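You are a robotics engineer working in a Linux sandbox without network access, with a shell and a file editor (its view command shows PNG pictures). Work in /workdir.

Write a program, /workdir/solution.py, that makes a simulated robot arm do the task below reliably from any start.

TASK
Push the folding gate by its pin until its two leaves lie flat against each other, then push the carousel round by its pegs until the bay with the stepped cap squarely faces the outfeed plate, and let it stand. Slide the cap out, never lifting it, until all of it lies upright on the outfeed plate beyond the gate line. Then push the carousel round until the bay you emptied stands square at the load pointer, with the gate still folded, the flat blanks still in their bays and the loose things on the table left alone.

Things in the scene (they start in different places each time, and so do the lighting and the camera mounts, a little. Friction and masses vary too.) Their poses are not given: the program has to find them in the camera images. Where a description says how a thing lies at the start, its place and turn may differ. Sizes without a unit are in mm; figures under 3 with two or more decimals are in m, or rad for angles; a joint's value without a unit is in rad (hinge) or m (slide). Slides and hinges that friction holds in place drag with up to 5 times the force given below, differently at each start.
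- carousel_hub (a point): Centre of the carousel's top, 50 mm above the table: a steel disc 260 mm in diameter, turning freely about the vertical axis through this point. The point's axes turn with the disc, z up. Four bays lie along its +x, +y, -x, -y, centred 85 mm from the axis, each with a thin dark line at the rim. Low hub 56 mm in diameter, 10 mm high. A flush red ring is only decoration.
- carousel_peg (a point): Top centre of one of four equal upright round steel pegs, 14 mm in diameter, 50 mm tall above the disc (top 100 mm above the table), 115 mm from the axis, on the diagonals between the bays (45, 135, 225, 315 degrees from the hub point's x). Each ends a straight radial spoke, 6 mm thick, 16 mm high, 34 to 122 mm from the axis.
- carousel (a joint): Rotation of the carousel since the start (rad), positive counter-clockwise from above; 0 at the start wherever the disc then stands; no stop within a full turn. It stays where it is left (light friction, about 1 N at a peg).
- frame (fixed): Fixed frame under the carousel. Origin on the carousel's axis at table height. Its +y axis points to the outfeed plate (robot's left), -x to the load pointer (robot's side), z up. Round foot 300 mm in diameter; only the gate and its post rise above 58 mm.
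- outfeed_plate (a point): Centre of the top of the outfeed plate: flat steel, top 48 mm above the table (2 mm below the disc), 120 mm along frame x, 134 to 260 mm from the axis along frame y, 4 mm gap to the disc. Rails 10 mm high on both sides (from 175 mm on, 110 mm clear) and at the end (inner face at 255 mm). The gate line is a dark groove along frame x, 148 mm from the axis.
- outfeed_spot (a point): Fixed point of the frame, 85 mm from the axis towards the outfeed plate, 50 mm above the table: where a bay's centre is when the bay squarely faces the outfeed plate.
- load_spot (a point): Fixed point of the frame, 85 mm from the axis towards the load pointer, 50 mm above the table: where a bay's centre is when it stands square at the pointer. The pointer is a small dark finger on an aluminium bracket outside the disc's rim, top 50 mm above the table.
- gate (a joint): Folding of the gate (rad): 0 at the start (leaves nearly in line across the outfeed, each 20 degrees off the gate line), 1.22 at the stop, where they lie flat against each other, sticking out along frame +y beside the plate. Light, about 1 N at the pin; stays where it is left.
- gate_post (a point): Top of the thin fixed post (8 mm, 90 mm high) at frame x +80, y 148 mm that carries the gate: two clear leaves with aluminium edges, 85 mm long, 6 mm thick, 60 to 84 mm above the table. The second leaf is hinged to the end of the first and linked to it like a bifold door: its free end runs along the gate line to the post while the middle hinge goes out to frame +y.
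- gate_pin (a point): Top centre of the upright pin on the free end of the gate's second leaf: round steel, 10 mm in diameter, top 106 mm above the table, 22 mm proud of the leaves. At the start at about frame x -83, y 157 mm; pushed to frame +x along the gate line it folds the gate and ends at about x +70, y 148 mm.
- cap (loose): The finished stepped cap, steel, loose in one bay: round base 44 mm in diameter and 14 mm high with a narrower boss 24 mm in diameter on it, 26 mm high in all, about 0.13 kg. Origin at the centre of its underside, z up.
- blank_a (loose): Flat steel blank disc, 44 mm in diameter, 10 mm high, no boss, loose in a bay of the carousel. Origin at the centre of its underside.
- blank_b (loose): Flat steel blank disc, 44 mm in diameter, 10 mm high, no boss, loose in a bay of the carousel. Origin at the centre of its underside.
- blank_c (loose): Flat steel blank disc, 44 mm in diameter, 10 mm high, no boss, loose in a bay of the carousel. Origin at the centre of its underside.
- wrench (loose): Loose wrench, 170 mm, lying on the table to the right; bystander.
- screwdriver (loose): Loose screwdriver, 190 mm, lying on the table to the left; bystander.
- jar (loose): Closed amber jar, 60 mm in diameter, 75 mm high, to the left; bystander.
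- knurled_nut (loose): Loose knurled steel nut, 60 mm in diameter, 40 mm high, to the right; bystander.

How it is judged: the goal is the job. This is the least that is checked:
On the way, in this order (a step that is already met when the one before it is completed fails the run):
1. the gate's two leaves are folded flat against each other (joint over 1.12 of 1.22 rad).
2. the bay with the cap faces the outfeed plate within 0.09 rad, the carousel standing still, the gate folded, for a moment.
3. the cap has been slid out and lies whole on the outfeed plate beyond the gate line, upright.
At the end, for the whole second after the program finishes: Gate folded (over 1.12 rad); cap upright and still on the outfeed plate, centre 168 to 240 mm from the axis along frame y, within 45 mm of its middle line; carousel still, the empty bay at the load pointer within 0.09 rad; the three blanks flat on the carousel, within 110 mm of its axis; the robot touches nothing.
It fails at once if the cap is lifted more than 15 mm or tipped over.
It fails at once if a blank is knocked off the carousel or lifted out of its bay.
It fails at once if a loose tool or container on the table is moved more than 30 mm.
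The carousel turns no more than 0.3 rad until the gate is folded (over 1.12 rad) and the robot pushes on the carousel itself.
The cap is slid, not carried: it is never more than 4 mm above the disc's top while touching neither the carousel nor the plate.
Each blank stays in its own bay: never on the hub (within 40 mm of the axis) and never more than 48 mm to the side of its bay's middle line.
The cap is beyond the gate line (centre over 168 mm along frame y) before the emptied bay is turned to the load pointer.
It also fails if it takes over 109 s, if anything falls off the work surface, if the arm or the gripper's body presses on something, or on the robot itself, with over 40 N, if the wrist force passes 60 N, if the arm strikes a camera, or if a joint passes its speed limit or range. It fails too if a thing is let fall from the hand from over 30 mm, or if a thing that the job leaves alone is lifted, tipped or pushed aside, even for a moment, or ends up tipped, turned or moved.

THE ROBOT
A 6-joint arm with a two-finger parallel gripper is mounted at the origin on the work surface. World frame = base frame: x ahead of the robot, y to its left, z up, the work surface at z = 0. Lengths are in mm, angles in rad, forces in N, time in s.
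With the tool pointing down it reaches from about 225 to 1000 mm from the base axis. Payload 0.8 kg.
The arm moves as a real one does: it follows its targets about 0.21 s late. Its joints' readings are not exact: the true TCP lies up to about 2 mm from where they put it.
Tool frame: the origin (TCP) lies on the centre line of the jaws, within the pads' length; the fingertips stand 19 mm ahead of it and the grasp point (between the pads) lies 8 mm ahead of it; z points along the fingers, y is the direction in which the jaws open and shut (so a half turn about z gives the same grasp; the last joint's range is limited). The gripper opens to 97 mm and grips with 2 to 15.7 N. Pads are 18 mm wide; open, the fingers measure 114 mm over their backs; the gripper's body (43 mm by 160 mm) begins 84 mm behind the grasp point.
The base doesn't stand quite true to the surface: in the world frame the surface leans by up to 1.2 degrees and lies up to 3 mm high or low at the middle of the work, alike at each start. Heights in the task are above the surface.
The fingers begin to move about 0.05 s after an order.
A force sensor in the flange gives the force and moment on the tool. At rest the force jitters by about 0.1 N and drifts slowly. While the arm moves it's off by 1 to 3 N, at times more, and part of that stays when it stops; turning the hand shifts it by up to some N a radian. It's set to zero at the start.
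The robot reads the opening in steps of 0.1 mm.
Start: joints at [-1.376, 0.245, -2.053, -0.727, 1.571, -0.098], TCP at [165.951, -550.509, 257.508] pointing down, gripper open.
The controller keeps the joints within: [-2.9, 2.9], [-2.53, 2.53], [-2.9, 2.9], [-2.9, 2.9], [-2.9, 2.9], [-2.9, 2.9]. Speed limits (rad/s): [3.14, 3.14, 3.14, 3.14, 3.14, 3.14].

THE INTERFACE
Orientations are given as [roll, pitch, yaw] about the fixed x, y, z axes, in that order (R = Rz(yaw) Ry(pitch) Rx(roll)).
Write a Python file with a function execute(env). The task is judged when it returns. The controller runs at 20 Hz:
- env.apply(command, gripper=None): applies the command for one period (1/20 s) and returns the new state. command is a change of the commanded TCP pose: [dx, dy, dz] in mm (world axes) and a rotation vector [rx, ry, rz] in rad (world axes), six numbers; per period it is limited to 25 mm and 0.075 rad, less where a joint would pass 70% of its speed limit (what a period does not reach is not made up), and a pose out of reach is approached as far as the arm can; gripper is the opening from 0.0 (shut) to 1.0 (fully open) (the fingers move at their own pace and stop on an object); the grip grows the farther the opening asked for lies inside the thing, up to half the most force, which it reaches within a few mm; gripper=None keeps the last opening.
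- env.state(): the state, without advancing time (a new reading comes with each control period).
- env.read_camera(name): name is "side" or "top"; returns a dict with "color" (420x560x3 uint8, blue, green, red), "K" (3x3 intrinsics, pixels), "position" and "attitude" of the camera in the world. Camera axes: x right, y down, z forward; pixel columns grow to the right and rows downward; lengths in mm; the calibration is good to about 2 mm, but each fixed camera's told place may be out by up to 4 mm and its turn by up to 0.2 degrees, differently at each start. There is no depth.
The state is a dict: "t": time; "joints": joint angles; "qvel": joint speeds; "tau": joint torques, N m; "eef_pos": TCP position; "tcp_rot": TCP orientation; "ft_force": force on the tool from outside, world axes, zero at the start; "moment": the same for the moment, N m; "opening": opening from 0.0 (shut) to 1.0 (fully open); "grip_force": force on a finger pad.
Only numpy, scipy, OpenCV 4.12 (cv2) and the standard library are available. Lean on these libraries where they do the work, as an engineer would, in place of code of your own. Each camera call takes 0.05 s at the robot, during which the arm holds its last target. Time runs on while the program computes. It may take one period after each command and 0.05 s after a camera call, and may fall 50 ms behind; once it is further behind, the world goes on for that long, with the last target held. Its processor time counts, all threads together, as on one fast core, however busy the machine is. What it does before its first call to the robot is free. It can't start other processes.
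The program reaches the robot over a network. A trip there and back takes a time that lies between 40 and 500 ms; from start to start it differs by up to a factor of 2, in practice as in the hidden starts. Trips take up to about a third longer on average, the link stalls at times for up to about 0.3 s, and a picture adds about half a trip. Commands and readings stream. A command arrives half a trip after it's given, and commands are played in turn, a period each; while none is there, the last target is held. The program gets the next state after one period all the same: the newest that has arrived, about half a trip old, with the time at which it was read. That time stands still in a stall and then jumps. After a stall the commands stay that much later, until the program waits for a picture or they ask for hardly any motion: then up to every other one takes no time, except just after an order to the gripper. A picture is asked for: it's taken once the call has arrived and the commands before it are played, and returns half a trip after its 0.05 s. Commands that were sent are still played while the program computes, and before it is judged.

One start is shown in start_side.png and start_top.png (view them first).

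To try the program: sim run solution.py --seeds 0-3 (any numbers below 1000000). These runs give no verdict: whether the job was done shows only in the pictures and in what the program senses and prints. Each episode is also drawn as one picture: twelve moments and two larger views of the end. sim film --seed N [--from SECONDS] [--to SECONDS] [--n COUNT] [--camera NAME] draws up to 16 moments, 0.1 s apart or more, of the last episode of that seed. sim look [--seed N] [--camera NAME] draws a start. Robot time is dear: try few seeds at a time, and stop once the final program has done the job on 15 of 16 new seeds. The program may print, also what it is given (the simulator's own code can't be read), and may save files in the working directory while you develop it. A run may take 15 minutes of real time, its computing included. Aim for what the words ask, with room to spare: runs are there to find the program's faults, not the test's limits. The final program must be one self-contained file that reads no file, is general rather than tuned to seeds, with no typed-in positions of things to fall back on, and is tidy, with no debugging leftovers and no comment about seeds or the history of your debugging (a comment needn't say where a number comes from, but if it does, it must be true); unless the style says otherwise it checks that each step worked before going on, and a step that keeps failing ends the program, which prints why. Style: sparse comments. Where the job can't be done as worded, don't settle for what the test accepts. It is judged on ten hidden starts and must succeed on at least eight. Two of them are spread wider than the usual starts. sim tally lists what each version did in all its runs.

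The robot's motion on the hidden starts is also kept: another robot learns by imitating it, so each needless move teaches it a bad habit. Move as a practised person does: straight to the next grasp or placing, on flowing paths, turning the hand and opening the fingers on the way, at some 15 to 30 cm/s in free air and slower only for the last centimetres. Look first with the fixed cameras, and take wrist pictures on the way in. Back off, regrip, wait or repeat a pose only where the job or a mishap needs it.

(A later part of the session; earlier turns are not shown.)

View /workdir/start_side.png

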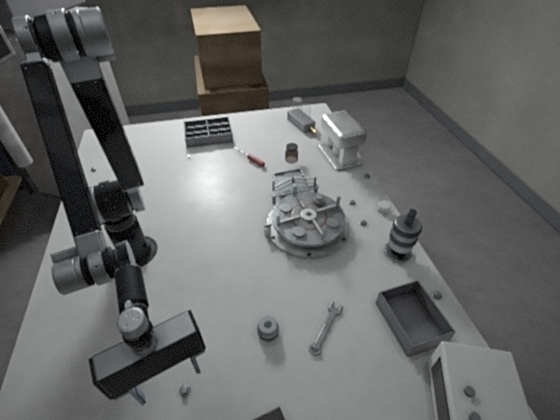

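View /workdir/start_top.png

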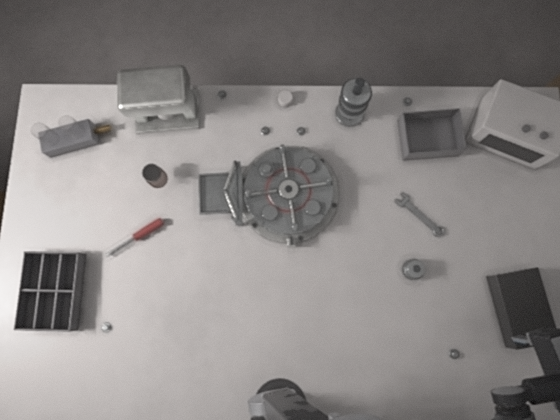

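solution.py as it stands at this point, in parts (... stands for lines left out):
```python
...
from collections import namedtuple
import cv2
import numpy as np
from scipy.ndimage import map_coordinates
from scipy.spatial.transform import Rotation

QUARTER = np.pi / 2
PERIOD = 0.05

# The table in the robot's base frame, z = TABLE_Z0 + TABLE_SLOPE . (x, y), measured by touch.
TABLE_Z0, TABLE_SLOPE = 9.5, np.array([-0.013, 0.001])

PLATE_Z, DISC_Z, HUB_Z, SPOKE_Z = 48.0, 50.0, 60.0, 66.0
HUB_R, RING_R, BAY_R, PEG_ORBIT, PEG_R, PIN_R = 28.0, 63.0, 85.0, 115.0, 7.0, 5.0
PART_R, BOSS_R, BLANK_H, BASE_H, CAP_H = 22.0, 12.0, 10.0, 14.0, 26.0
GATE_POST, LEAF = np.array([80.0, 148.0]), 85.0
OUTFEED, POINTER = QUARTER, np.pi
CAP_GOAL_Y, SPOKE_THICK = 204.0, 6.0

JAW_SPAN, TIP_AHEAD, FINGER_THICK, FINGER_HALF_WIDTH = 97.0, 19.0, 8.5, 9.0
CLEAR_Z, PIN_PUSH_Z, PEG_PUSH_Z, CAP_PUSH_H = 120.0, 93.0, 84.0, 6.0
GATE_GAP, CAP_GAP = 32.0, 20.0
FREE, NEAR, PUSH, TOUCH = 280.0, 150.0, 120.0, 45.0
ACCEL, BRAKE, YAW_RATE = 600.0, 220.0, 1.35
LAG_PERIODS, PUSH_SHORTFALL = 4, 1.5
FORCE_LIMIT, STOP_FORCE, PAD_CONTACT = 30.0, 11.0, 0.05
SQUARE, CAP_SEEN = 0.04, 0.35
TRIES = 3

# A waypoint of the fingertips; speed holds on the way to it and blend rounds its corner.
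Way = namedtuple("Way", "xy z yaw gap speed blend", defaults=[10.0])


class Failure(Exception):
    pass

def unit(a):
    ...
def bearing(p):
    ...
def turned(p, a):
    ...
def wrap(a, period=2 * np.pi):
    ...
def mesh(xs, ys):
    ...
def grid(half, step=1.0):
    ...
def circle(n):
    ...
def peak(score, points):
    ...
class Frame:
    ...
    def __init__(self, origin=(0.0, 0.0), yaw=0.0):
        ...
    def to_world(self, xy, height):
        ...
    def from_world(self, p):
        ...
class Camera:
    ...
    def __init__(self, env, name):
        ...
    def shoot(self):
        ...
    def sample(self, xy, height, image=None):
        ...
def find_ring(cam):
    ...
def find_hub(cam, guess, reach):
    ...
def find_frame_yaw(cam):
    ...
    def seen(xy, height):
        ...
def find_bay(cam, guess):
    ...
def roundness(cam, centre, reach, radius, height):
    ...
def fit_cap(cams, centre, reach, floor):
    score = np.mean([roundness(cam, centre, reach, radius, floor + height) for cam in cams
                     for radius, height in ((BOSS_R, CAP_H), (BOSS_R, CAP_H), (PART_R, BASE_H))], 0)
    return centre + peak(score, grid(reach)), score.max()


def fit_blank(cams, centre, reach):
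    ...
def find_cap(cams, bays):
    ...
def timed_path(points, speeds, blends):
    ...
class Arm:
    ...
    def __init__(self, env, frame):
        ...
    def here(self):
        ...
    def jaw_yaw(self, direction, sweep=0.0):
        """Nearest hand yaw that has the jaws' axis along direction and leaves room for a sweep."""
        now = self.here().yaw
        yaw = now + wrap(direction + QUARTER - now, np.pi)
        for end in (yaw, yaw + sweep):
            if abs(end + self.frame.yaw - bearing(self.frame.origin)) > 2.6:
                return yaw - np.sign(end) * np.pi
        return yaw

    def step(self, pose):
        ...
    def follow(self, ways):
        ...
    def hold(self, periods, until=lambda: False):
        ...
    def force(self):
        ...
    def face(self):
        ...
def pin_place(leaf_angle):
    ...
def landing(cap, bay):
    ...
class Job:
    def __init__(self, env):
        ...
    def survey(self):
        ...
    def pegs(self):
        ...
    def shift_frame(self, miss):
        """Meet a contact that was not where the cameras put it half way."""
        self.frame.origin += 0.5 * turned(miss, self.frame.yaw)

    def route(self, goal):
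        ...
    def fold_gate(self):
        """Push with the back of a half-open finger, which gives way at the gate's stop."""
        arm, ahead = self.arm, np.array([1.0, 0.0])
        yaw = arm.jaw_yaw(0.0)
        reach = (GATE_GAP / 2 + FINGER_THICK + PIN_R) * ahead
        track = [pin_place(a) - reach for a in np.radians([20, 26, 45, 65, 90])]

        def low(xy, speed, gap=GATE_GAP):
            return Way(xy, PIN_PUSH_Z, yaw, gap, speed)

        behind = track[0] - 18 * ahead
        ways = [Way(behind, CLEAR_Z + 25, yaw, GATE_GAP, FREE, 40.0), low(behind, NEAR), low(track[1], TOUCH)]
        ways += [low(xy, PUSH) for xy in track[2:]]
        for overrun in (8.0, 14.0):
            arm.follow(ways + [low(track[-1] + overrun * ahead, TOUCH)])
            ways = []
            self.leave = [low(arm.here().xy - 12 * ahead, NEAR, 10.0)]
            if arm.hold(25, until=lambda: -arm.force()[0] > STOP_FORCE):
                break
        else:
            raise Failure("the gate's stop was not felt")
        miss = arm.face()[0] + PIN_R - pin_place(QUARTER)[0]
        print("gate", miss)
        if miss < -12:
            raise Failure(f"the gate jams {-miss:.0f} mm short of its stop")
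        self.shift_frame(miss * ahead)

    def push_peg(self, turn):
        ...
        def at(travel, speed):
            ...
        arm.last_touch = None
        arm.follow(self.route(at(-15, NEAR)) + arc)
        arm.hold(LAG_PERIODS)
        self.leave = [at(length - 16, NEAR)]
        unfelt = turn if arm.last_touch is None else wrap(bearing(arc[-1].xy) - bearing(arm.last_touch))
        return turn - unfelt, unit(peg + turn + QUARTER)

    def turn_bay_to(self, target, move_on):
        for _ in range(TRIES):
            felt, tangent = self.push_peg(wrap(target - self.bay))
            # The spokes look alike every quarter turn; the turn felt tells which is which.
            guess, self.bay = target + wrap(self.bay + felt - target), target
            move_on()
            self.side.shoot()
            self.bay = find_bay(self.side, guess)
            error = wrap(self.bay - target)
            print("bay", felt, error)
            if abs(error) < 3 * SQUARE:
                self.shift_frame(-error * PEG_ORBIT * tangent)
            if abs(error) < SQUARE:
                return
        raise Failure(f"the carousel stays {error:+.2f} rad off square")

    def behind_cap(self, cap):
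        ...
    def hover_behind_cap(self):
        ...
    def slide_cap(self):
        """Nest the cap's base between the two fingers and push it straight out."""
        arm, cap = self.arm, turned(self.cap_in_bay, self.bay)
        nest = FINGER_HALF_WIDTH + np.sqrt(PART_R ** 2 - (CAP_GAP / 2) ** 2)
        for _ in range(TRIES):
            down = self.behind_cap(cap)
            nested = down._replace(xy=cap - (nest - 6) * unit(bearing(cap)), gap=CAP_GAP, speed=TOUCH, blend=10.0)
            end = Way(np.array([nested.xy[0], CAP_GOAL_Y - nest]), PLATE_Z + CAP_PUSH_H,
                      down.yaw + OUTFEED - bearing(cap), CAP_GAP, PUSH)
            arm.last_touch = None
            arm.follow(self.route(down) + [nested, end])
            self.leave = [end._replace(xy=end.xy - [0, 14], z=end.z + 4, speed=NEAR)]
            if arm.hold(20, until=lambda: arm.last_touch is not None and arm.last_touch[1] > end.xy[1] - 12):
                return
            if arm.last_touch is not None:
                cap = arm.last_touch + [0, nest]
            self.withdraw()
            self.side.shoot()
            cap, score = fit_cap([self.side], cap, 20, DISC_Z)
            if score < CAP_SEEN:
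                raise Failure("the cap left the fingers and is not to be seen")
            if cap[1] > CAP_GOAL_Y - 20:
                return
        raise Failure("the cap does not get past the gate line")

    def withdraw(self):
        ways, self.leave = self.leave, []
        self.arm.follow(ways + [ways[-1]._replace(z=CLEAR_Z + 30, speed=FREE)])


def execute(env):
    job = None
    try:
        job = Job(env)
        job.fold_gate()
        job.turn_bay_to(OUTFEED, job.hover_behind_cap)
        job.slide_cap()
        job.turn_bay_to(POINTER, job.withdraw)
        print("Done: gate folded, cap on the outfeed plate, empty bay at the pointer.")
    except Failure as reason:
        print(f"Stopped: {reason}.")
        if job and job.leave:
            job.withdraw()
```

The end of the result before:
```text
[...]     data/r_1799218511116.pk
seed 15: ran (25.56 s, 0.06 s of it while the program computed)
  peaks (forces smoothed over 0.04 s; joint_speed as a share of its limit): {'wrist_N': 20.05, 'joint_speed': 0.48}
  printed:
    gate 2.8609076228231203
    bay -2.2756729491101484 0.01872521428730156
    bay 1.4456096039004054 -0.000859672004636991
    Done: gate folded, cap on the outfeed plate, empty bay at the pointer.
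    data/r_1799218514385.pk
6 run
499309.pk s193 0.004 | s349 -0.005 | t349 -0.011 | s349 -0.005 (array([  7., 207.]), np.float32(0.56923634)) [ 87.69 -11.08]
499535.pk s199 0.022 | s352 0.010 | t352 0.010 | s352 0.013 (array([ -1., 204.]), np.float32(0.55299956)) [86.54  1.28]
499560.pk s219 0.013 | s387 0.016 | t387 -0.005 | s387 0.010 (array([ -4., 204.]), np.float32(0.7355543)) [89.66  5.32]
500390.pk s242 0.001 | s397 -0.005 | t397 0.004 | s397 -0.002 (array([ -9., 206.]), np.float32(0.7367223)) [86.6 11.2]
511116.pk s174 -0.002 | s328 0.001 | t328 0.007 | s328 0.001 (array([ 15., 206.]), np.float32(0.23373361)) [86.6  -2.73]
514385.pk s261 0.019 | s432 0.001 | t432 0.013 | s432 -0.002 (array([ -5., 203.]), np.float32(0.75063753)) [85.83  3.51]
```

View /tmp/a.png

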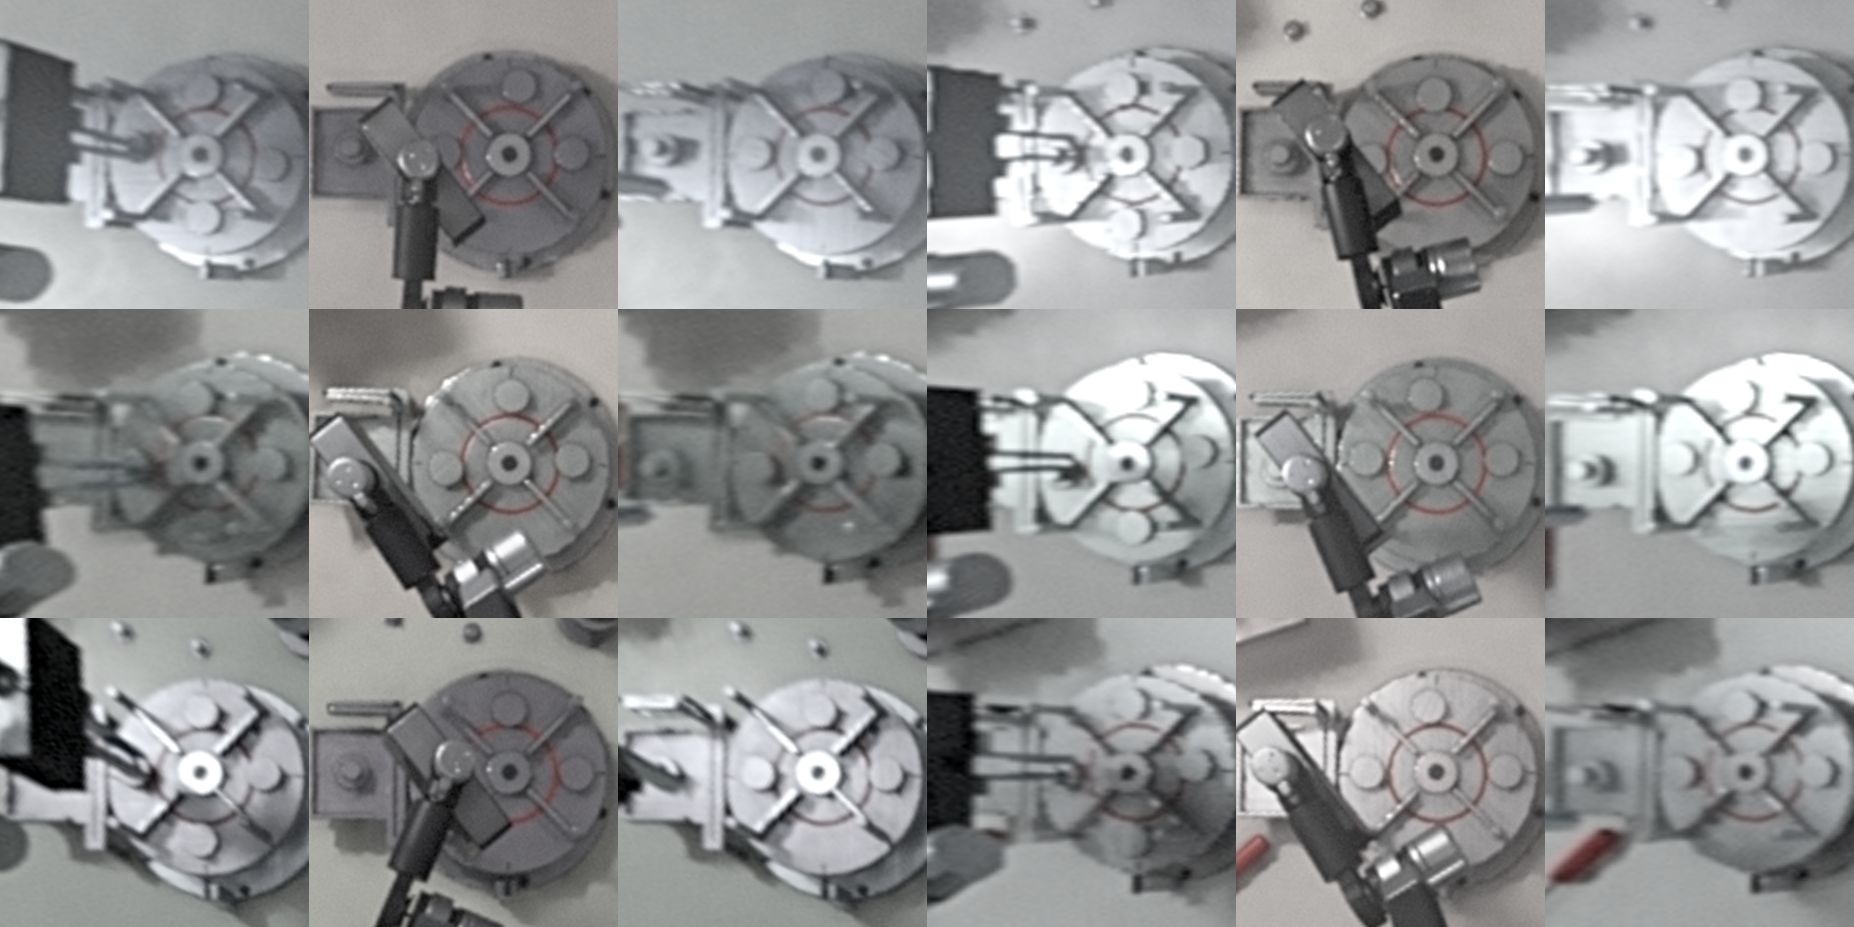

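```bash
cd /workdir; cat > /tmp/ed.py <<'E'
s=open('/workdir/solution.py').read()
def rep(a,b):
    global s
    assert s.count(a)==1,a
    s=s.replace(a,b)
rep('''        yaw = now + wrap(direction + QUARTER - now, np.pi)
        for end in (yaw, yaw + sweep):
            if abs(end + self.frame.yaw - bearing(self.frame.origin)) > 2.6:
                return yaw - np.sign(end) * np.pi
        return yaw
''','''        options = now + wrap(direction + QUARTER - now, np.pi) + np.array([0, -np.pi, np.pi])
        wrist = options + self.frame.yaw - bearing(self.frame.origin)
        return options[np.max([abs(wrist), abs(wrist + sweep), np.full(3, WRIST_ROOM)], 0).argmin()]
''')
i=s.index('PLATE_Z, DISC_Z, HUB_Z');k=s.index('# A waypoint')
s=s[:i]+'''# The fixture and its parts.
PLATE_Z, DISC_Z, HUB_Z, SPOKE_Z, SPOKE_THICK = 48.0, 50.0, 60.0, 66.0, 6.0
HUB_R, RING_R, BAY_R, PEG_ORBIT, PEG_R, PIN_R = 28.0, 63.0, 85.0, 115.0, 7.0, 5.0
PART_R, BOSS_R, BLANK_H, BASE_H, CAP_H = 22.0, 12.0, 10.0, 14.0, 26.0
GATE_POST, LEAF = np.array([80.0, 148.0]), 85.0
OUTFEED, POINTER, CAP_GOAL_Y = QUARTER, np.pi, 204.0

# The hand and how it moves.
JAW_SPAN, TIP_AHEAD, FINGER_THICK, FINGER_HALF_WIDTH = 97.0, 19.0, 8.5, 9.0
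CLEAR_Z, PIN_PUSH_Z, PEG_PUSH_Z, CAP_PUSH_H = 120.0, 93.0, 84.0, 6.0
GATE_GAP, CAP_GAP = 40.0, 20.0
FREE, NEAR, PUSH, TOUCH = 280.0, 160.0, 120.0, 45.0
ACCEL, BRAKE, YAW_RATE, WRIST_ROOM = 600.0, 220.0, 1.35, 2.5
LAG_PERIODS, PUSH_SHORTFALL = 4, 1.5

# The checks.
FORCE_LIMIT, STOP_FORCE, PAD_CONTACT = 30.0, 11.0, 0.05
SQUARE, CAP_SEEN, TRIES = 0.04, 0.35, 3

'''+s[k:]
rep('(8.0, 14.0)','(10.0, 17.0)')
rep('        print("gate", miss)\n','')
rep('            print("bay", felt, error)\n','')
rep('''            if abs(error) < SQUARE:
''','''            if abs(error) < SQUARE:
                print(f"Bay square within {abs(error):.3f} rad.")
''')
rep('''        self.shift_frame(miss * ahead)
''','''        print(f"Gate at its stop, {miss:+.1f} mm from where the cameras put it.")
        self.shift_frame(miss * ahead)
''')
rep('"""Meet a contact that was not where the cameras put it half way."""','"""Move the frame\'s estimate half way towards what a contact showed."""')
open('/workdir/solution.py','w').write(s)
E
python3 /tmp/ed.py; mv data/r_*.pk data/old
sed 's/^def execute(env):/def execute(env):\n    inject()/' dev.py > fault.py; cat >> fault.py <<'E'
def inject():
    J=ns['Job']; pp=J.push_peg; bc=J.behind_cap; n={'p':0,'c':0}
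    def push(self,turn):
        n['p']+=1; print('push',round(turn,3))
        if abs(turn)>.3: turn+=np.sign(turn)*(-.15 if n['p']==1 else .13)
        return pp(self,turn)
    def behind(self,cap):
        w=bc(self,cap); n['c']+=1; print('cap',cap)
        return w
    fo=ns['Arm'].follow
    def follow(self,ways):
        if ways[-1].z==54 and not n.get('f'):
            n['f']=1; ways=[w._replace(z=max(w.z,82.)) for w in ways]
        fo(self,ways)
    J.push_peg=push; J.behind_cap=behind; ns['Arm'].follow=follow
E
sim run fault.py --seeds 16-17 | grep -v drawn;  cd /tmp; python3 fin.py /workdir/data/r_*.pk
```

View /tmp/a.png

```bash
cd /tmp; python3 lg.py /workdir/data/old/r_1799218499535.pk 3 | sed -n '18,200p'
```

```text
seed 16: ran (37.09 s, 0.07 s of it while the program computed)
  peaks (forces smoothed over 0.04 s; joint_speed as a share of its limit): {'wrist_N': 21.27, 'joint_speed': 0.44}
  printed:
    Gate at its stop, +0.6 mm from where the cameras put it.
    push 0.902
    cap [ 0.7476825  90.78281686]
    push 0.1
    cap [ 0.7476825  90.78281686]
    push -0.092
    cap [ 0.7476825  90.78281686]
    Bay square within 0.006 rad.
    cap [ 0.21213201 90.78564791]
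    cap [ 2.21213201 87.78564791]
    push 1.565
    push -0.17
    Bay square within 0.003 rad.
    Done: gate folded, cap on the outfeed plate, empty bay at the pointer.
    data/r_1799218591602.pk
seed 17: ran (33.85 s, 0.07 s of it while the program computed)
  peaks (forces smoothed over 0.04 s; joint_speed as a share of its limit): {'wrist_N': 20.3, 'joint_speed': 0.43}
  printed:
    Gate at its stop, +2.9 mm from where the cameras put it.
    push -0.747
    cap [ 1.46746098 83.64111874]
    push -0.189
    cap [ 1.46746098 83.64111874]
    Bay square within 0.039 rad.
    cap [-1.78455469 83.63495412]
    cap [-17.78455469  85.63495412]
    push 1.532
    push -0.13
    Bay square within 0.016 rad.
    Done: gate folded, cap on the outfeed plate, empty bay at the pointer.
    data/r_1799218589766.pk
2 run
589766.pk s197 0.190 | s255 0.040 | s338 0.043 | s514 0.133 | s578 0.016 | t578 0.013 | s578 0.022 (array([ -2., 208.]), np.float32(0.6438858)) [83.64 -1.47]
591602.pk s191 -0.098 | s246 0.094 | s301 0.007 | s382 0.007 | s557 0.169 | s621 0.004 | t621 -0.011 | s621 0.001 (array([  0., 199.]), np.float32(0.39573574)) [90.78 -0.75]
```

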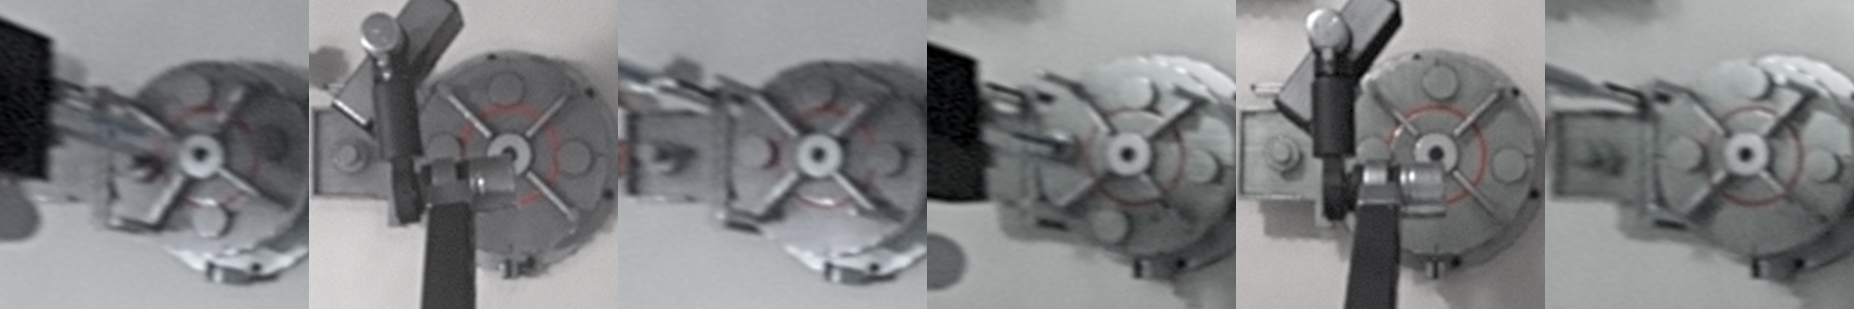

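```text
48 3.07 [-151.3   38.   159.1   47.6] [-171.2  -69.9  174.7  -79.8   53.8] [-0.8 -0.5  1.1] 0.0 279
51 3.21 [-144.2   79.   154.3   43.9] [-165.6  -31.5  169.5  -81.6   50.4] [-0.8 -1.  -0.1] 0.0 279
54 3.37 [-137.6  117.1  149.8   40.2] [-158.    11.2  164.7  -83.6   46.5] [-1.6  1.   0.1] 0.0 234
57 3.51 [-133.3  142.4  145.4   36.6] [-151.3   49.5  160.4  -85.3   43. ] [-1.3 -2.4  3. ] 0.0 145
60 3.66 [-131.1  154.8  133.3   34. ] [-144.4   89.   155.9  -87.    39.4] [-2.6  0.6  1.3] 0.0 118
63 3.82 [-130.7  157.4  111.8   32.5] [-138.7  122.7  151.3  -88.5   35.7] [-0.7  0.8 -0.9] 0.0 150
66 3.96 [-129.1  157.4   96.7   32. ] [-135.4  142.2  144.   -89.3   33.5] [-0.9  1.1  1. ] 0.0 75
69 4.11 [-120.9  157.2   93.    32. ] [-132.7  152.4  128.   -89.8   32.4] [-1.3 -0.8  0.4] 0.0 53
72 4.26 [-114.   157.1   93.    32. ] [-129.5  156.1  111.3  -89.9   32. ] [-1.5  0.7 -0.4] 0.0 47
75 4.41 [-103.4  156.7   93.    32. ] [-128.1  156.7   98.4  -89.9   32. ] [-1.2 -0.1  0.3] 0.0 85
78 4.56 [-86.3 155.7  93.   32. ] [-120.6  158.6   95.   -89.8   32. ] [-1.7 -0.5 -0.3] 0.0 120
81 4.72 [-68.4 154.6  93.   32. ] [-109.5  158.    94.8  -89.9   32. ] [-1.4  0.1  0.3] 0.0 120
84 4.87 [-50.4 153.5  93.   32. ] [-95.8 156.4  94.  -89.9  32. ] [-2.  -0.7  1.2] 0.6 120
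87 5.01 [-32.5 152.4  93.   32. ] [-79.3 155.   93.8 -90.   32. ] [-2.2 -1.4  0.2] 0.4 120
90 5.17 [-14.6 151.3  93.   32. ] [-60.4 153.7  93.8 -90.   32. ] [-1.5 -0.2  0.7] 0.3 120
93 5.32 [  3.4 150.2  93.   32. ] [-42.5 152.7  93.8 -90.   32. ] [-2.9 -0.4 -0. ] 0.3 120
96 5.46 [ 21.1 149.2  93.   32. ] [-25.6 151.7  93.8 -90.   32. ] [-1.8 -0.7 -0.5] 0.2 115
99 5.62 [ 35.  148.3  93.   32. ] [ -6.8 150.6  93.8 -90.   32. ] [-2.1  0.3  0.6] 0.2 82
102 5.77 [ 44.1 148.   93.   32. ] [ 11.  149.5  93.8 -90.   32. ] [-1.6 -1.8  0.1] 0.2 49
105 5.91 [ 48. 148.  93.  32.] [ 26.  148.6  93.7 -90.   32. ] [-1.2  1.   0.4] 0.2 12
108 6.07 [ 48.5 148.   93.   32. ] [ 38.3 147.9  93.7 -90.   32. ] [-1.5 -0.2  0.8] 0.2 0
111 6.21 [ 48.5 148.   93.   32. ] [ 43.2 147.8  93.2 -90.   31.9] [-15.3  -1.4  11.5] 7.0 0
114 6.37 [ 42.2 148.   93.   32. ] [ 44.3 147.9  93.  -90.   30.1] [-17.   -3.1  12.6] 8.0 68
117 6.52 [ 37.8 148.   99.5  26. ] [ 44.9 147.9  93.  -89.9  28.9] [-16.8  -2.7  12.5] 8.0 71
120 6.65 [ 36.3 147.2 114.4  10.8] [ 44.9 147.9  93.  -89.9  28.9] [-17.   -2.8  12.3] 8.0 89
123 6.82 [ 26.4 142.2 120.   10. ] [ 44.  147.6  94.2 -89.9  21.5] [-1.5  1.6 -1.2] 0.0 104
126 6.97 [  4.7 131.1 120.    9.1] [ 40.5 146.6 105.8 -89.9  10.9] [ 0.3 -0.2  0.3] 0.0 192
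129 7.12 [-20.9 118.1 120.    6.8] [ 33.1 144.5 117.  -88.9   9.7] [-0.7  0.1  0.1] 0.0 165
132 7.27 [-35.  110.9 116.8   3.3] [ 15.6 137.6 119.5 -86.1   8.5] [ 0.1  1.8 -0.4] 0.0 86
135 7.42 [-39.3 108.7 103.3   1. ] [ -7.2 126.2 120.2 -82.5   5.7] [-1.6 -0.3 -0.2] 0.0 120
138 7.57 [-38.6 108.9  87.8   0.1] [-25.7 116.7 119.2 -79.5   2.5] [-1.4 -0.4  0.4] 0.0 75
141 7.71 [-31.7 110.7  84.    0. ] [-34.3 111.9 114.6 -77.9   0.8] [-1.1 -0.1  1.1] 0.0 51
144 7.87 [-25.5 112.4  84.    0. ] [-36.9 109.6 100.5 -77.5   0.5] [-1.2 -0.7  0.2] 0.0 43
147 8.01 [-19.1 114.   84.    0. ] [-37.2 109.   87.9 -79.3   0.5] [-1.2 -0.1  0.2] 0.0 46
150 8.16 [ -5.2 115.8  84.    0. ] [-33.8 109.8  83.1 -82.2   0.5] [0.1 0.1 0.1] 0.0 115
153 8.31 [ 12.1 115.5  84.    0. ] [-26.6 111.7  83.1 -85.4   0.5] [-0.5  0.   0. ] 0.0 115
156 8.47 [ 29.1 112.6  84.    0. ] [-17.7 113.7  82.4 -90.8   0.5] [-5.8  1.8  3.6] 2.4 115
159 8.62 [ 45.5 107.2  84.    0. ] [ -2.7 115.3  82.4 -98.1   0.5] [-6.2  2.3  3.7] 2.3 115
162 8.77 [ 58.9 100.7  84.    0. ] [  14.   114.7   82.4 -106.2    0.5] [-5.9  4.6  2.6] 2.4 89
165 8.92 [67.5 95.2 84.   0. ] [  30.7  111.5   82.4 -114.6    0.5] [-5.   4.3  2.2] 2.3 58
168 9.07 [72. 92. 84.  0.] [  45.8  106.    82.3 -122.5    0.5] [-4.8  5.2  1.5] 2.2 26
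171 9.21 [72.9 91.4 84.   0. ] [  56.7  100.6   82.4 -128.4    0.5] [-2.4  4.7  1.4] 2.1 0
174 9.37 [72.9 91.4 84.   0. ] [  64.4   95.9   82.4 -132.7    0.5] [-4.   6.1 -0. ] 2.1 0
177 9.52 [67.6 94.9 84.   0. ] [  68.1   93.4   82.4 -134.7    0.5] [-3.6  6.  -1.7] 2.0 71
180 9.67 [56.9 97.3 84.   0. ] [  69.9   91.7   82.7 -135.4    0.5] [-4.3  4.9 -2. ] 1.9 69
183 9.82 [44.  86.4 84.   0.4] [  70.2   91.2   82.8 -134.1    0.5] [-5.6  3.3 -1.2] 1.9 141
186 9.96 [28.4 72.2 84.   3.5] [  68.2   90.3   82.6 -130.     0.5] [-2.2  1.6  0.9] 0.0 130
189 10.11 [16.3 61.2 84.   8.9] [  57.3   88.1   82.2 -123.     1. ] [-0.7  2.5  0.5] 0.0 99
192 10.27 [ 7.6 53.4 84.  13.4] [  42.1   77.9   82.3 -113.3    5.1] [-0.   0.4  0.7] 0.0 68
195 10.42 [ 2.4 48.6 84.  16.8] [  28.7   66.3   82.5 -104.7   10.3] [-2.4  0.9  0.8] 0.0 36
198 10.56 [ 0.6 47.  84.  18.9] [ 18.6  57.2  82.6 -98.2  14.3] [-0.5  0.4  0.3] 0.0 10
201 11.04 [ 0.5 46.2 80.8 18.9] [  3.1  45.9  83.7 -89.5  19. ] [-0.8 -0.3  1.1] 0.0 45
204 11.19 [ 0.5 46.2 72.  20. ] [  1.8  46.1  84.5 -89.1  19. ] [-1.1  0.2  0.1] 0.0 59
207 11.34 [ 0.5 46.2 63.2 20. ] [  1.6  46.2  84.7 -88.4  19.2] [-0.5  0.1  0.5] 0.0 59
210 11.48 [ 0.4 47.6 56.3 20. ] [  2.3  46.4  82.1 -88.1  20. ] [-1.4  0.1  0.5] 0.0 36
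213 11.64 [ 0.2 54.1 56.  20. ] [  1.4  45.9  71.  -88.   20. ] [-0.4 -0.1  0.6] 0.0 44
216 11.79 [-0.  62.4 56.  20. ] [  0.8  45.7  61.6 -88.   20. ] [-0.2 -0.1  0.8] 0.0 68
219 11.93 [-0.1 77.9 55.7 20. ] [  0.4  46.9  57.4 -88.2  20. ] [-1.1 -0.1  0.3] 0.0 118
222 12.09 [-0.1 95.6 55.4 20. ] [ -1.9  54.8  55.6 -88.2  20. ] [-1.  -0.3  0.9] 0.0 118
225 12.23 [ -0.1 113.2  55.1  20. ] [ -1.7  66.9  55.7 -88.2  20. ] [-1.1 -0.8  0.4] 0.2 118
228 12.39 [ -0.1 130.8  54.8  20. ] [ -0.6  84.9  56.  -88.4  20. ] [-0.8 -1.1  0.2] 0.2 118
231 12.54 [ -0.1 148.1  54.5  20. ] [  0.  102.6  56.  -88.7  20. ] [-1.3 -1.8  1.8] 0.4 111
234 12.68 [ -0.1 161.6  54.2  20. ] [  0.1 119.3  55.7 -89.   20. ] [-0.7 -1.5 -0.6] 0.2 79
237 12.83 [ -0.1 170.3  54.1  20. ] [  0.3 136.7  55.5 -89.3  20. ] [-1.2 -0.8  0.9] 0.4 48
240 12.99 [ -0.1 174.1  54.   20. ] [  0.4 152.9  55.3 -89.6  20. ] [-1.2 -1.7  1.1] 0.5 11
243 13.14 [ -0.1 174.6  54.   20. ] [  0.3 164.1  55.1 -89.8  20. ] [-1.6 -1.3  1.3] 0.5 0
246 13.29 [ -0.1 168.1  55.9  20. ] [  0.2 170.7  54.9 -89.9  20. ] [-1.6 -1.4  1.6] 0.5 75
249 13.43 [ -0.1 160.7  63.5  20. ] [  0.1 173.   54.8 -90.   20. ] [-0.8 -0.7  0.8] 0.6 75
252 13.59 [ -0.1 160.6  82.4  20. ] [  0.1 173.   54.8 -89.9  20. ] [-1.4 -0.3  0.9] 0.3 149
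255 13.73 [ -0.1 160.6 104.5  20. ] [  0.7 168.4  57.1 -89.8  20. ] [-1.1  0.3 -0.2] 0.0 143
258 13.89 [  3.7 156.7 117.3  20. ] [  0.2 163.2  71.7 -89.9  20. ] [-0.1  0.3 -0.4] 0.0 82
261 14.04 [ 15.7 144.8 120.   19.6] [ -1.1 160.8  91.9 -90.   20. ] [-1.4  1.1  1.1] 0.0 143
264 14.19 [ 36.6 123.9 120.   17.9] [ -0.6 157.7 108.1 -91.   20. ] [-1.4 -0.2  0.1] 0.0 217
267 14.33 [ 59.6 101.  120.   14.3] [  7.9 151.  117.1 -94.7  19.2] [-1.9  0.2 -0.5] 0.0 217
270 14.48 [ 81.7  78.9 120.    9.8] [  23.5  136.   123.3 -102.5   17.1] [-1.8 -0.2  0.7] 0.0 193
273 14.63 [ 95.8  64.8 118.8   5.3] [  44.8  115.6  126.4 -112.9   13.3] [-1.8  1.3  0.8] 0.0 105
276 14.78 [101.3  59.3 108.7   1.9] [  66.8   93.5  126.5 -123.9    8.7] [-2.1  1.9 -0.5] 0.0 97
279 14.93 [101.6  59.   90.9   0.3] [  85.2   75.1  126.2 -132.9    4.4] [-1.7  1.9  1.1] 0.0 101
282 15.08 [98.1 63.6 84.2  0. ] [  95.7   63.9  121.  -138.3    1.4] [-2.2  0.9  0.7] 0.0 62
285 15.23 [94.1 69.1 84.   0. ] [ 100.    59.9  106.4 -140.4    0.5] [-2.8  1.3  0.5] 0.0 44
288 15.38 [90.2 74.3 84.   0. ] [ 101.3   59.9   92.8 -139.9    0.5] [-2.8  1.6 -0.2] 0.0 44
291 15.54 [82.5 82.8 84.   0. ] [ 100.2   62.7   88.8 -137.2    0.5] [-2.1  1.4 -0.1] 0.0 104
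294 15.69 [69.1 93.9 84.   0. ] [  95.    68.6   86.1 -134.     0.5] [-1.8  0.9  0.4] 0.0 116
297 15.84 [ 54.2 102.8  84.    0. ] [  91.6   73.7   84.8 -129.5    0.5] [ 1.3 -2.4  5.2] 2.4 116
300 15.99 [ 38.  109.4  84.    0. ] [  81.7   83.6   83.3 -122.5    0.5] [ 3.9 -0.7  3.2] 2.4 116
303 16.14 [ 21.1 113.6  84.    0. ] [  68.3   94.2   83.3 -114.3    0.5] [3.9 0.6 2.2] 2.4 116
306 16.28 [  3.8 115.1  84.    0. ] [  53.8  102.5   83.3 -106.2    0.5] [5.3 1.8 2.2] 2.4 116
309 16.44 [-13.6 114.1  84.    0. ] [ 36.4 109.1  83.2 -97.1   0.5] [2.7 2.9 1.9] 2.4 116
312 16.59 [-30.6 110.4  84.    0. ] [ 19.2 112.7  83.1 -88.5   0.5] [4.  2.8 1.5] 2.4 116
315 16.74 [-46.7 104.4  84.    0. ] [  1.7 113.6  83.1 -79.9   0.5] [2.3 3.7 2. ] 2.4 112
318 16.89 [-58.6  97.9  84.    0. ] [-15.7 111.9  83.  -71.2   0.5] [4.1 5.4 2.3] 2.4 80
321 17.03 [-65.9  93.   84.    0. ] [-31.7 108.   83.  -63.1   0.5] [3.3 1.9 0.5] 2.2 48
324 17.18 [-69.   90.8  84.    0. ] [-46.7 103.6  82.9 -55.3   0.5] [ 5.7 -1.  -0.1] 2.0 13
327 17.34 [-69.4  90.5  84.    0. ] [-57.7  98.4  82.9 -49.3   0.5] [ 5.  -0.1  1. ] 1.9 0
330 17.49 [-68.7  91.   84.    0. ] [-63.5  94.9  82.8 -46.    0.5] [5.2 0.8 0.6] 1.9 16
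333 17.63 [-60.5  96.5  84.2   0. ] [-67.1  92.6  82.9 -44.7   0.5] [ 5.6  0.9 -1.3] 1.9 85
336 17.79 [-56.   99.6  91.6   0. ] [-68.9  91.4  83.4 -44.5   0.5] [ 3.1  2.3 -1.1] 1.3 77
339 17.94 [-56.   99.6 110.6   0. ] [-68.3  91.5  83.4 -47.3   0.5] [-0.1 -0.3  0.7] 0.0 137
342 18.09 [-56.   99.6 127.8   0. ] [-63.3  92.7  85.9 -50.6   0.5] [ 0.1 -0.5 -0.1] 0.0 104
345 18.23 [-56.   99.6 140.1   0. ] [-59.5  94.7  97.6 -51.9   0.5] [-0.1  0.2 -1.2] 0.0 71
348 18.38 [-56.   99.6 147.5   0. ] [-57.4  96.3 116.  -52.2   0.5] [-0.1 -0.4 -0.2] 0.0 38
351 18.54 [-56.   99.6 150.    0. ] [-56.6  97.3 132.1 -52.3   0.5] [ 0.6 -0.9  0.9] 0.0 11
```

```bash
cd /workdir; cat > /tmp/ed.py <<'E'
s=open('/workdir/solution.py').read()
def rep(a,b):
    global s
    assert s.count(a)==1,a
    s=s.replace(a,b)
rep('''            self.side.shoot()
            cap, score = fit_cap([self.side], cap, 20, DISC_Z)
''','''            # From here the hand hides the plate from the top camera, but not the bay.
            cams = self.cams if cap[1] < PEG_ORBIT else [self.side]
            for cam in cams:
                cam.shoot()
            cap, score = fit_cap(cams, cap, 20, DISC_Z)
''')
rep('''    score = np.mean([roundness(cam, centre, reach, radius, floor + height) for cam in cams
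                     for radius, height in ((BOSS_R, CAP_H), (BOSS_R, CAP_H), (PART_R, BASE_H))], 0)
''','''    boss = np.mean([roundness(cam, centre, reach, BOSS_R, floor + CAP_H) for cam in cams], 0)
    base = np.mean([roundness(cam, centre, reach, PART_R, floor + BASE_H) for cam in cams], 0)
    score = (2 * boss + base) / 3
''')
rep('''    def turn_bay_to(self, target, move_on):
''','''    def turn_bay_to(self, target, move_on):
        """Push the bay round to target, and check it from where move_on takes the hand."""
''')
open('/workdir/solution.py','w').write(s)
E
python3 /tmp/ed.py; sed -n '1,45p;195,500p' solution.py; awk 'length>120' solution.py
```

```text
"""Fold the gate, index the carousel, slide the cap out and bring the empty bay to the pointer.

Lengths are in mm. Plans are made in the carousel frame's axes, with heights above the table.
"""
from collections import namedtuple

import cv2
import numpy as np
from scipy.ndimage import map_coordinates
from scipy.spatial.transform import Rotation

QUARTER = np.pi / 2
PERIOD = 0.05

# The table in the robot's base frame, z = TABLE_Z0 + TABLE_SLOPE . (x, y), measured by touch.
TABLE_Z0, TABLE_SLOPE = 9.5, np.array([-0.013, 0.001])

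# The fixture and its parts.
PLATE_Z, DISC_Z, HUB_Z, SPOKE_Z, SPOKE_THICK = 48.0, 50.0, 60.0, 66.0, 6.0
HUB_R, RING_R, BAY_R, PEG_ORBIT, PEG_R, PIN_R = 28.0, 63.0, 85.0, 115.0, 7.0, 5.0
PART_R, BOSS_R, BLANK_H, BASE_H, CAP_H = 22.0, 12.0, 10.0, 14.0, 26.0
GATE_POST, LEAF = np.array([80.0, 148.0]), 85.0
OUTFEED, POINTER, CAP_GOAL_Y = QUARTER, np.pi, 204.0

# The hand and how it moves.
JAW_SPAN, TIP_AHEAD, FINGER_THICK, FINGER_HALF_WIDTH = 97.0, 19.0, 8.5, 9.0
CLEAR_Z, PIN_PUSH_Z, PEG_PUSH_Z, CAP_PUSH_H = 120.0, 93.0, 84.0, 6.0
GATE_GAP, CAP_GAP = 40.0, 20.0
FREE, NEAR, PUSH, TOUCH = 280.0, 160.0, 120.0, 45.0
ACCEL, BRAKE, YAW_RATE, WRIST_ROOM = 600.0, 220.0, 1.35, 2.5
LAG_PERIODS, PUSH_SHORTFALL = 4, 1.5

# The checks.
FORCE_LIMIT, STOP_FORCE, PAD_CONTACT = 30.0, 11.0, 0.05
SQUARE, CAP_SEEN, TRIES = 0.04, 0.35, 3

# A waypoint of the fingertips; speed holds on the way to it and blend rounds its corner.
Way = namedtuple("Way", "xy z yaw gap speed blend", defaults=[10.0])


class Failure(Exception):
    pass


def unit(a):
        as_blank, uneven = fit_blank(cams, centre, 20)
        places.append(place)
        evidence.append(as_cap - as_blank + 3 * uneven)
    second, best = np.argsort(evidence)[-2:]
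    if evidence[best] - evidence[second] < 0.1:
        raise Failure("cannot tell the cap from the blanks")
    return bays[best], turned(places[best], -bays[best])


def timed_path(points, speeds, blends):
    """One row (x, y, z, yaw, gap) per period along the polyline with rounded corners."""
    metric = np.array([1, 1, 1, 30, 0.1])
    legs = np.diff(points, axis=0)
    lengths = np.linalg.norm(legs * metric, axis=1) + 1e-6
    cuts = np.r_[0, np.minimum(blends[:-1], 0.5 * np.minimum(lengths[:-1], lengths[1:])), 0]
    rows, limits = [points[:1]], [[0.0]]
    for i, leg in enumerate(legs):
        a, b = points[i] + leg * cuts[i] / lengths[i], points[i + 1] - leg * cuts[i + 1] / lengths[i]
        n = int(np.ceil(lengths[i] - cuts[i] - cuts[i + 1] - 1e-3))
        rows.append(np.linspace(a, b, n + 1)[1:])
        limits.append(np.full(n, speeds[i]))
        if i + 1 < len(legs):
            c = points[i + 1] + legs[i + 1] * cuts[i + 1] / lengths[i + 1]
            u = np.linspace(0, 1, int(2 * cuts[i + 1]) + 3)[1:, None]
            rows.append((1 - u) ** 2 * b + 2 * u * (1 - u) * points[i + 1] + u ** 2 * c)
            limits.append(np.linspace(speeds[i], speeds[i + 1], len(u)))
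    rows, v = np.vstack(rows), np.concatenate(limits)
    steps = np.diff(rows, axis=0) * metric
    ds = np.linalg.norm(steps, axis=1) + 1e-9
    bend = np.linalg.norm(np.diff(steps / ds[:, None], axis=0), axis=1) / ds[1:]
    s = np.r_[0, np.cumsum(ds)]
    v[1:-1] = np.minimum(v[1:-1], np.sqrt(ACCEL / (bend + 1e-9)))
    v[1:] = np.minimum(v[1:], YAW_RATE * ds / (abs(np.diff(rows[:, 3])) + 1e-9))
    v = np.minimum(v, np.sqrt(2 * BRAKE * (s[-1] - s)))
    ramp = 2 * ACCEL * s
    v2 = np.minimum.accumulate(v ** 2 - ramp) + ramp
    v2 = np.minimum.accumulate((v2 + ramp)[::-1])[::-1] - ramp
    v = np.sqrt(np.maximum(v2, 1e-2))
    t = np.r_[0, np.cumsum(2 * ds / (v[1:] + v[:-1]))]
    ticks = np.linspace(0, t[-1], int(t[-1] / PERIOD) + 2)[1:]
    return np.stack([np.interp(ticks, t, column) for column in rows.T], -1)


class Arm:
    """Keeps the commanded pose, tool pointing down, and plays paths given in the frame."""

    def __init__(self, env, frame):
        self.env, self.frame, self.state = env, frame, env.state()
        self.pose = np.r_[self.state["eef_pos"], self.state["tcp_rot"][2], self.state["opening"] * JAW_SPAN]
        self.last_touch = None

    def here(self):
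        xy, z = self.frame.from_world(self.pose[:3])
        return Way(xy, z - TIP_AHEAD, self.pose[3] - self.frame.yaw, self.pose[4], NEAR)

    def jaw_yaw(self, direction, sweep=0.0):
        """Nearest hand yaw that has the jaws' axis along direction and leaves room for a sweep."""
        now = self.here().yaw
        options = now + wrap(direction + QUARTER - now, np.pi) + np.array([0, -np.pi, np.pi])
        wrist = options + self.frame.yaw - bearing(self.frame.origin)
        return options[np.max([abs(wrist), abs(wrist + sweep), np.full(3, WRIST_ROOM)], 0).argmin()]

    def step(self, pose):
        change = pose - self.pose
        self.state = self.env.apply([*change[:3], 0, 0, change[3]], float(np.clip(pose[4] / JAW_SPAN, 0, 1)))
        self.pose = pose
        if self.state["grip_force"] > PAD_CONTACT:
            self.last_touch, _ = self.frame.from_world(self.state["eef_pos"])

    def follow(self, ways):
        points = [np.r_[self.frame.to_world(w.xy, w.z + TIP_AHEAD), w.yaw + self.frame.yaw, w.gap] for w in ways]
        speeds, blends = np.array([(w.speed, w.blend) for w in ways]).T
        path = timed_path(np.array([self.pose] + points), speeds, blends)
        # The fingers answer sooner than the arm, so their orders are sent later.
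        path[:, 4] = np.r_[np.full(LAG_PERIODS, self.pose[4]), path[:, 4]][:len(path)]
        for i, pose in enumerate(path):
            self.step(pose)
            force = np.linalg.norm(self.state["ft_force"])
            if force > FORCE_LIMIT:
                for back in path[max(i - 20, 0):i][::-1]:
                    self.step(back)
                raise Failure(f"the hand ran into something ({force:.0f} N)")

    def hold(self, periods, until=lambda: False):
        for _ in range(periods):
            if until():
                return True
            self.step(self.pose)
        return until()

    def force(self):
        return turned(self.state["ft_force"], -self.frame.yaw)

    def face(self):
        """Measured place of the finger's back that leads along frame x."""
        tcp, _ = self.frame.from_world(self.state["eef_pos"])
        return tcp + [self.state["opening"] * JAW_SPAN / 2 + FINGER_THICK, 0]


def pin_place(leaf_angle):
    c, s = unit(leaf_angle)
    return GATE_POST + [-2 * LEAF * c - 2 * PIN_R * s, 2 * PIN_R * c]


def landing(cap, bay):
    """Point behind the cap, and jaw gap, that leave the fingers most room to hub, spokes and cap."""
    distance, heading = np.linalg.norm(cap), bearing(cap)
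    options = mesh(distance - np.arange(32, 42, 0.5), np.arange(CAP_GAP, -1, -2)).reshape(-1, 2)
    finger = mesh([-FINGER_HALF_WIDTH, FINGER_HALF_WIDTH], np.linspace(0, FINGER_THICK, 3)).reshape(-1, 2)
    finger = options[:, None] * [1, 0.5] + finger
    outline = turned(np.concatenate([finger, finger * [1, -1]], 1), heading)
    along, across = np.moveaxis(turned(outline, -bay), -1, 0)
    room = np.min([np.linalg.norm(outline, axis=-1) - HUB_R,
                   np.linalg.norm(outline - cap, axis=-1) - PART_R,
                   (along - abs(across)) / np.sqrt(2) - SPOKE_THICK / 2], (0, 2))
    radius, gap = options[np.minimum(room, 10.0).argmax()]
    return radius * unit(heading), gap


class Job:
    def __init__(self, env):
        self.top, self.side = self.cams = Camera(env, "top"), Camera(env, "side")
        self.survey()
        self.arm = Arm(env, self.frame)
        self.leave = []  # ways out of the last contact; they open the next move

    def survey(self):
        for cam in self.cams:
            cam.shoot()
        top_hub = find_hub(self.top, find_ring(self.top), 6)
        side_hub = find_hub(self.side, top_hub, 18)
        self.top.frame = Frame(top_hub)
        yaw = find_frame_yaw(self.top)
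        self.top.frame, self.side.frame = Frame(top_hub, yaw), Frame(side_hub, yaw)
        self.frame = Frame(top_hub + [0.5, 0.4] * (side_hub - top_hub), yaw)
        self.bay, self.cap_in_bay = find_cap(self.cams, find_bay(self.top, QUARTER / 2) + QUARTER * np.arange(4))

    def pegs(self):
        return self.bay + QUARTER * (np.arange(4) + 0.5)

    def shift_frame(self, miss):
        """Move the frame's estimate half way towards what a contact showed."""
        self.frame.origin += 0.5 * turned(miss, self.frame.yaw)

    def route(self, goal):
        """Ways from the last push to goal: straight where there is room, else over the pegs and gate."""
        ways, self.leave = self.leave, []
        start = ways[-1] if ways else self.arm.here()
        level = max(goal.z, PEG_PUSH_Z, min(start.z, PIN_PUSH_Z))
        uprights = np.vstack([PEG_ORBIT * unit(self.pegs()), np.linspace(pin_place(QUARTER), GATE_POST + [0, LEAF], 9)])
        room = np.linalg.norm(np.linspace(start.xy, goal.xy, 40)[:, None] - uprights, axis=-1).min(1)
        if room.min() < min(30.0, room[0] - 2, room[-1] - 2):
            level = CLEAR_Z
        if start.z < level:
            ways.append(start._replace(z=level, speed=NEAR, blend=16.0))
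        if goal.z < level - 12:
            ways.append(goal._replace(z=level, speed=FREE, blend=min(16.0, 2 * goal.blend)))
        return ways + [goal]

    def fold_gate(self):
        """Push with the back of a half-open finger, which gives way at the gate's stop."""
        arm, ahead = self.arm, np.array([1.0, 0.0])
        yaw = arm.jaw_yaw(0.0)
        reach = (GATE_GAP / 2 + FINGER_THICK + PIN_R) * ahead
        track = [pin_place(a) - reach for a in np.radians([20, 26, 45, 65, 90])]

        def low(xy, speed, gap=GATE_GAP):
            return Way(xy, PIN_PUSH_Z, yaw, gap, speed)

        behind = track[0] - 18 * ahead
        ways = [Way(behind, CLEAR_Z + 25, yaw, GATE_GAP, FREE, 40.0), low(behind, NEAR), low(track[1], TOUCH)]
        ways += [low(xy, PUSH) for xy in track[2:]]
        for overrun in (10.0, 17.0):
            arm.follow(ways + [low(track[-1] + overrun * ahead, TOUCH)])
            ways = []
            self.leave = [low(arm.here().xy - 12 * ahead, NEAR, 10.0)]
            if arm.hold(25, until=lambda: -arm.force()[0] > STOP_FORCE):
                break
        else:
            raise Failure("the gate's stop was not felt")
        miss = arm.face()[0] + PIN_R - pin_place(QUARTER)[0]
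        if miss < -12:
            raise Failure(f"the gate jams {-miss:.0f} mm short of its stop")
        print(f"Gate at its stop, {miss:+.1f} mm from where the cameras put it.")
        self.shift_frame(miss * ahead)

    def push_peg(self, turn):
        """Turn the carousel with shut fingers; returns the turn felt and the direction of the last push."""
        arm, sign, length = self.arm, np.sign(turn), abs(turn) * PEG_ORBIT + PUSH_SHORTFALL
        # Ending beside the outfeed leaves the hand near the cap and the disc in the side camera's view.
        peg = self.pegs()[abs(wrap(self.pegs() + turn - OUTFEED - sign * QUARTER / 2)).argmin()]
        yaw = arm.jaw_yaw(peg + QUARTER, turn)

        def at(travel, speed):
            swing = sign * travel / PEG_ORBIT
            xy = turned(np.array([PEG_ORBIT, -sign * (PEG_R + FINGER_THICK)]), peg + swing)
            return Way(xy, PEG_PUSH_Z, yaw + swing, 0.0, speed, 8.0)

        arc = [at(s, TOUCH if s < 12 else PUSH) for s in np.linspace(0, length, int(length / 8) + 2)[1:]]
        arm.last_touch = None
        arm.follow(self.route(at(-15, NEAR)) + arc)
        arm.hold(LAG_PERIODS)
        self.leave = [at(length - 16, NEAR)]
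        unfelt = turn if arm.last_touch is None else wrap(bearing(arc[-1].xy) - bearing(arm.last_touch))
        return turn - unfelt, unit(peg + turn + QUARTER)

    def turn_bay_to(self, target, move_on):
        """Push the bay round to target, and check it from where move_on takes the hand."""
        for _ in range(TRIES):
            felt, tangent = self.push_peg(wrap(target - self.bay))
            # The spokes look alike every quarter turn; the turn felt tells which is which.
            guess, self.bay = target + wrap(self.bay + felt - target), target
            move_on()
            self.side.shoot()
            self.bay = find_bay(self.side, guess)
            error = wrap(self.bay - target)
            if abs(error) < 3 * SQUARE:
                self.shift_frame(-error * PEG_ORBIT * tangent)
            if abs(error) < SQUARE:
                print(f"Bay square within {abs(error):.3f} rad.")
                return
        raise Failure(f"the carousel stays {error:+.2f} rad off square")

    def behind_cap(self, cap):
        spot, gap = landing(cap, self.bay)
        return Way(spot, DISC_Z + CAP_PUSH_H, self.arm.jaw_yaw(bearing(cap) + QUARTER), gap, 60.0, 3.0)

    def hover_behind_cap(self):
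        down = self.behind_cap(turned(self.cap_in_bay, self.bay))
        self.arm.follow(self.route(down._replace(z=PEG_PUSH_Z, speed=FREE)))

    def slide_cap(self):
        """Nest the cap's base between the two fingers and push it straight out."""
        arm, cap = self.arm, turned(self.cap_in_bay, self.bay)
        nest = FINGER_HALF_WIDTH + np.sqrt(PART_R ** 2 - (CAP_GAP / 2) ** 2)
        for _ in range(TRIES):
            down = self.behind_cap(cap)
            nested = down._replace(xy=cap - (nest - 6) * unit(bearing(cap)), gap=CAP_GAP, speed=TOUCH, blend=10.0)
            end = Way(np.array([nested.xy[0], CAP_GOAL_Y - nest]), PLATE_Z + CAP_PUSH_H,
                      down.yaw + OUTFEED - bearing(cap), CAP_GAP, PUSH)
            arm.last_touch = None
            arm.follow(self.route(down) + [nested, end])
            self.leave = [end._replace(xy=end.xy - [0, 14], z=end.z + 4, speed=NEAR)]
            if arm.hold(20, until=lambda: arm.last_touch is not None and arm.last_touch[1] > end.xy[1] - 12):
                return
            if arm.last_touch is not None:
                cap = arm.last_touch + [0, nest]
            self.withdraw()
            # From here the hand hides the plate from the top camera, but not the bay.
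            cams = self.cams if cap[1] < PEG_ORBIT else [self.side]
            for cam in cams:
                cam.shoot()
            cap, score = fit_cap(cams, cap, 20, DISC_Z)
            if score < CAP_SEEN:
                raise Failure("the cap left the fingers and is not to be seen")
            if cap[1] > CAP_GOAL_Y - 20:
                return
        raise Failure("the cap does not get past the gate line")

    def withdraw(self):
        ways, self.leave = self.leave, []
        self.arm.follow(ways + [ways[-1]._replace(z=CLEAR_Z + 30, speed=FREE)])


def execute(env):
    job = None
    try:
        job = Job(env)
        job.fold_gate()
        job.turn_bay_to(OUTFEED, job.hover_behind_cap)
        job.slide_cap()
        job.turn_bay_to(POINTER, job.withdraw)
        print("Done: gate folded, cap on the outfeed plate, empty bay at the pointer.")
    except Failure as reason:
        print(f"Stopped: {reason}.")
        if job and job.leave:
            job.withdraw()
```

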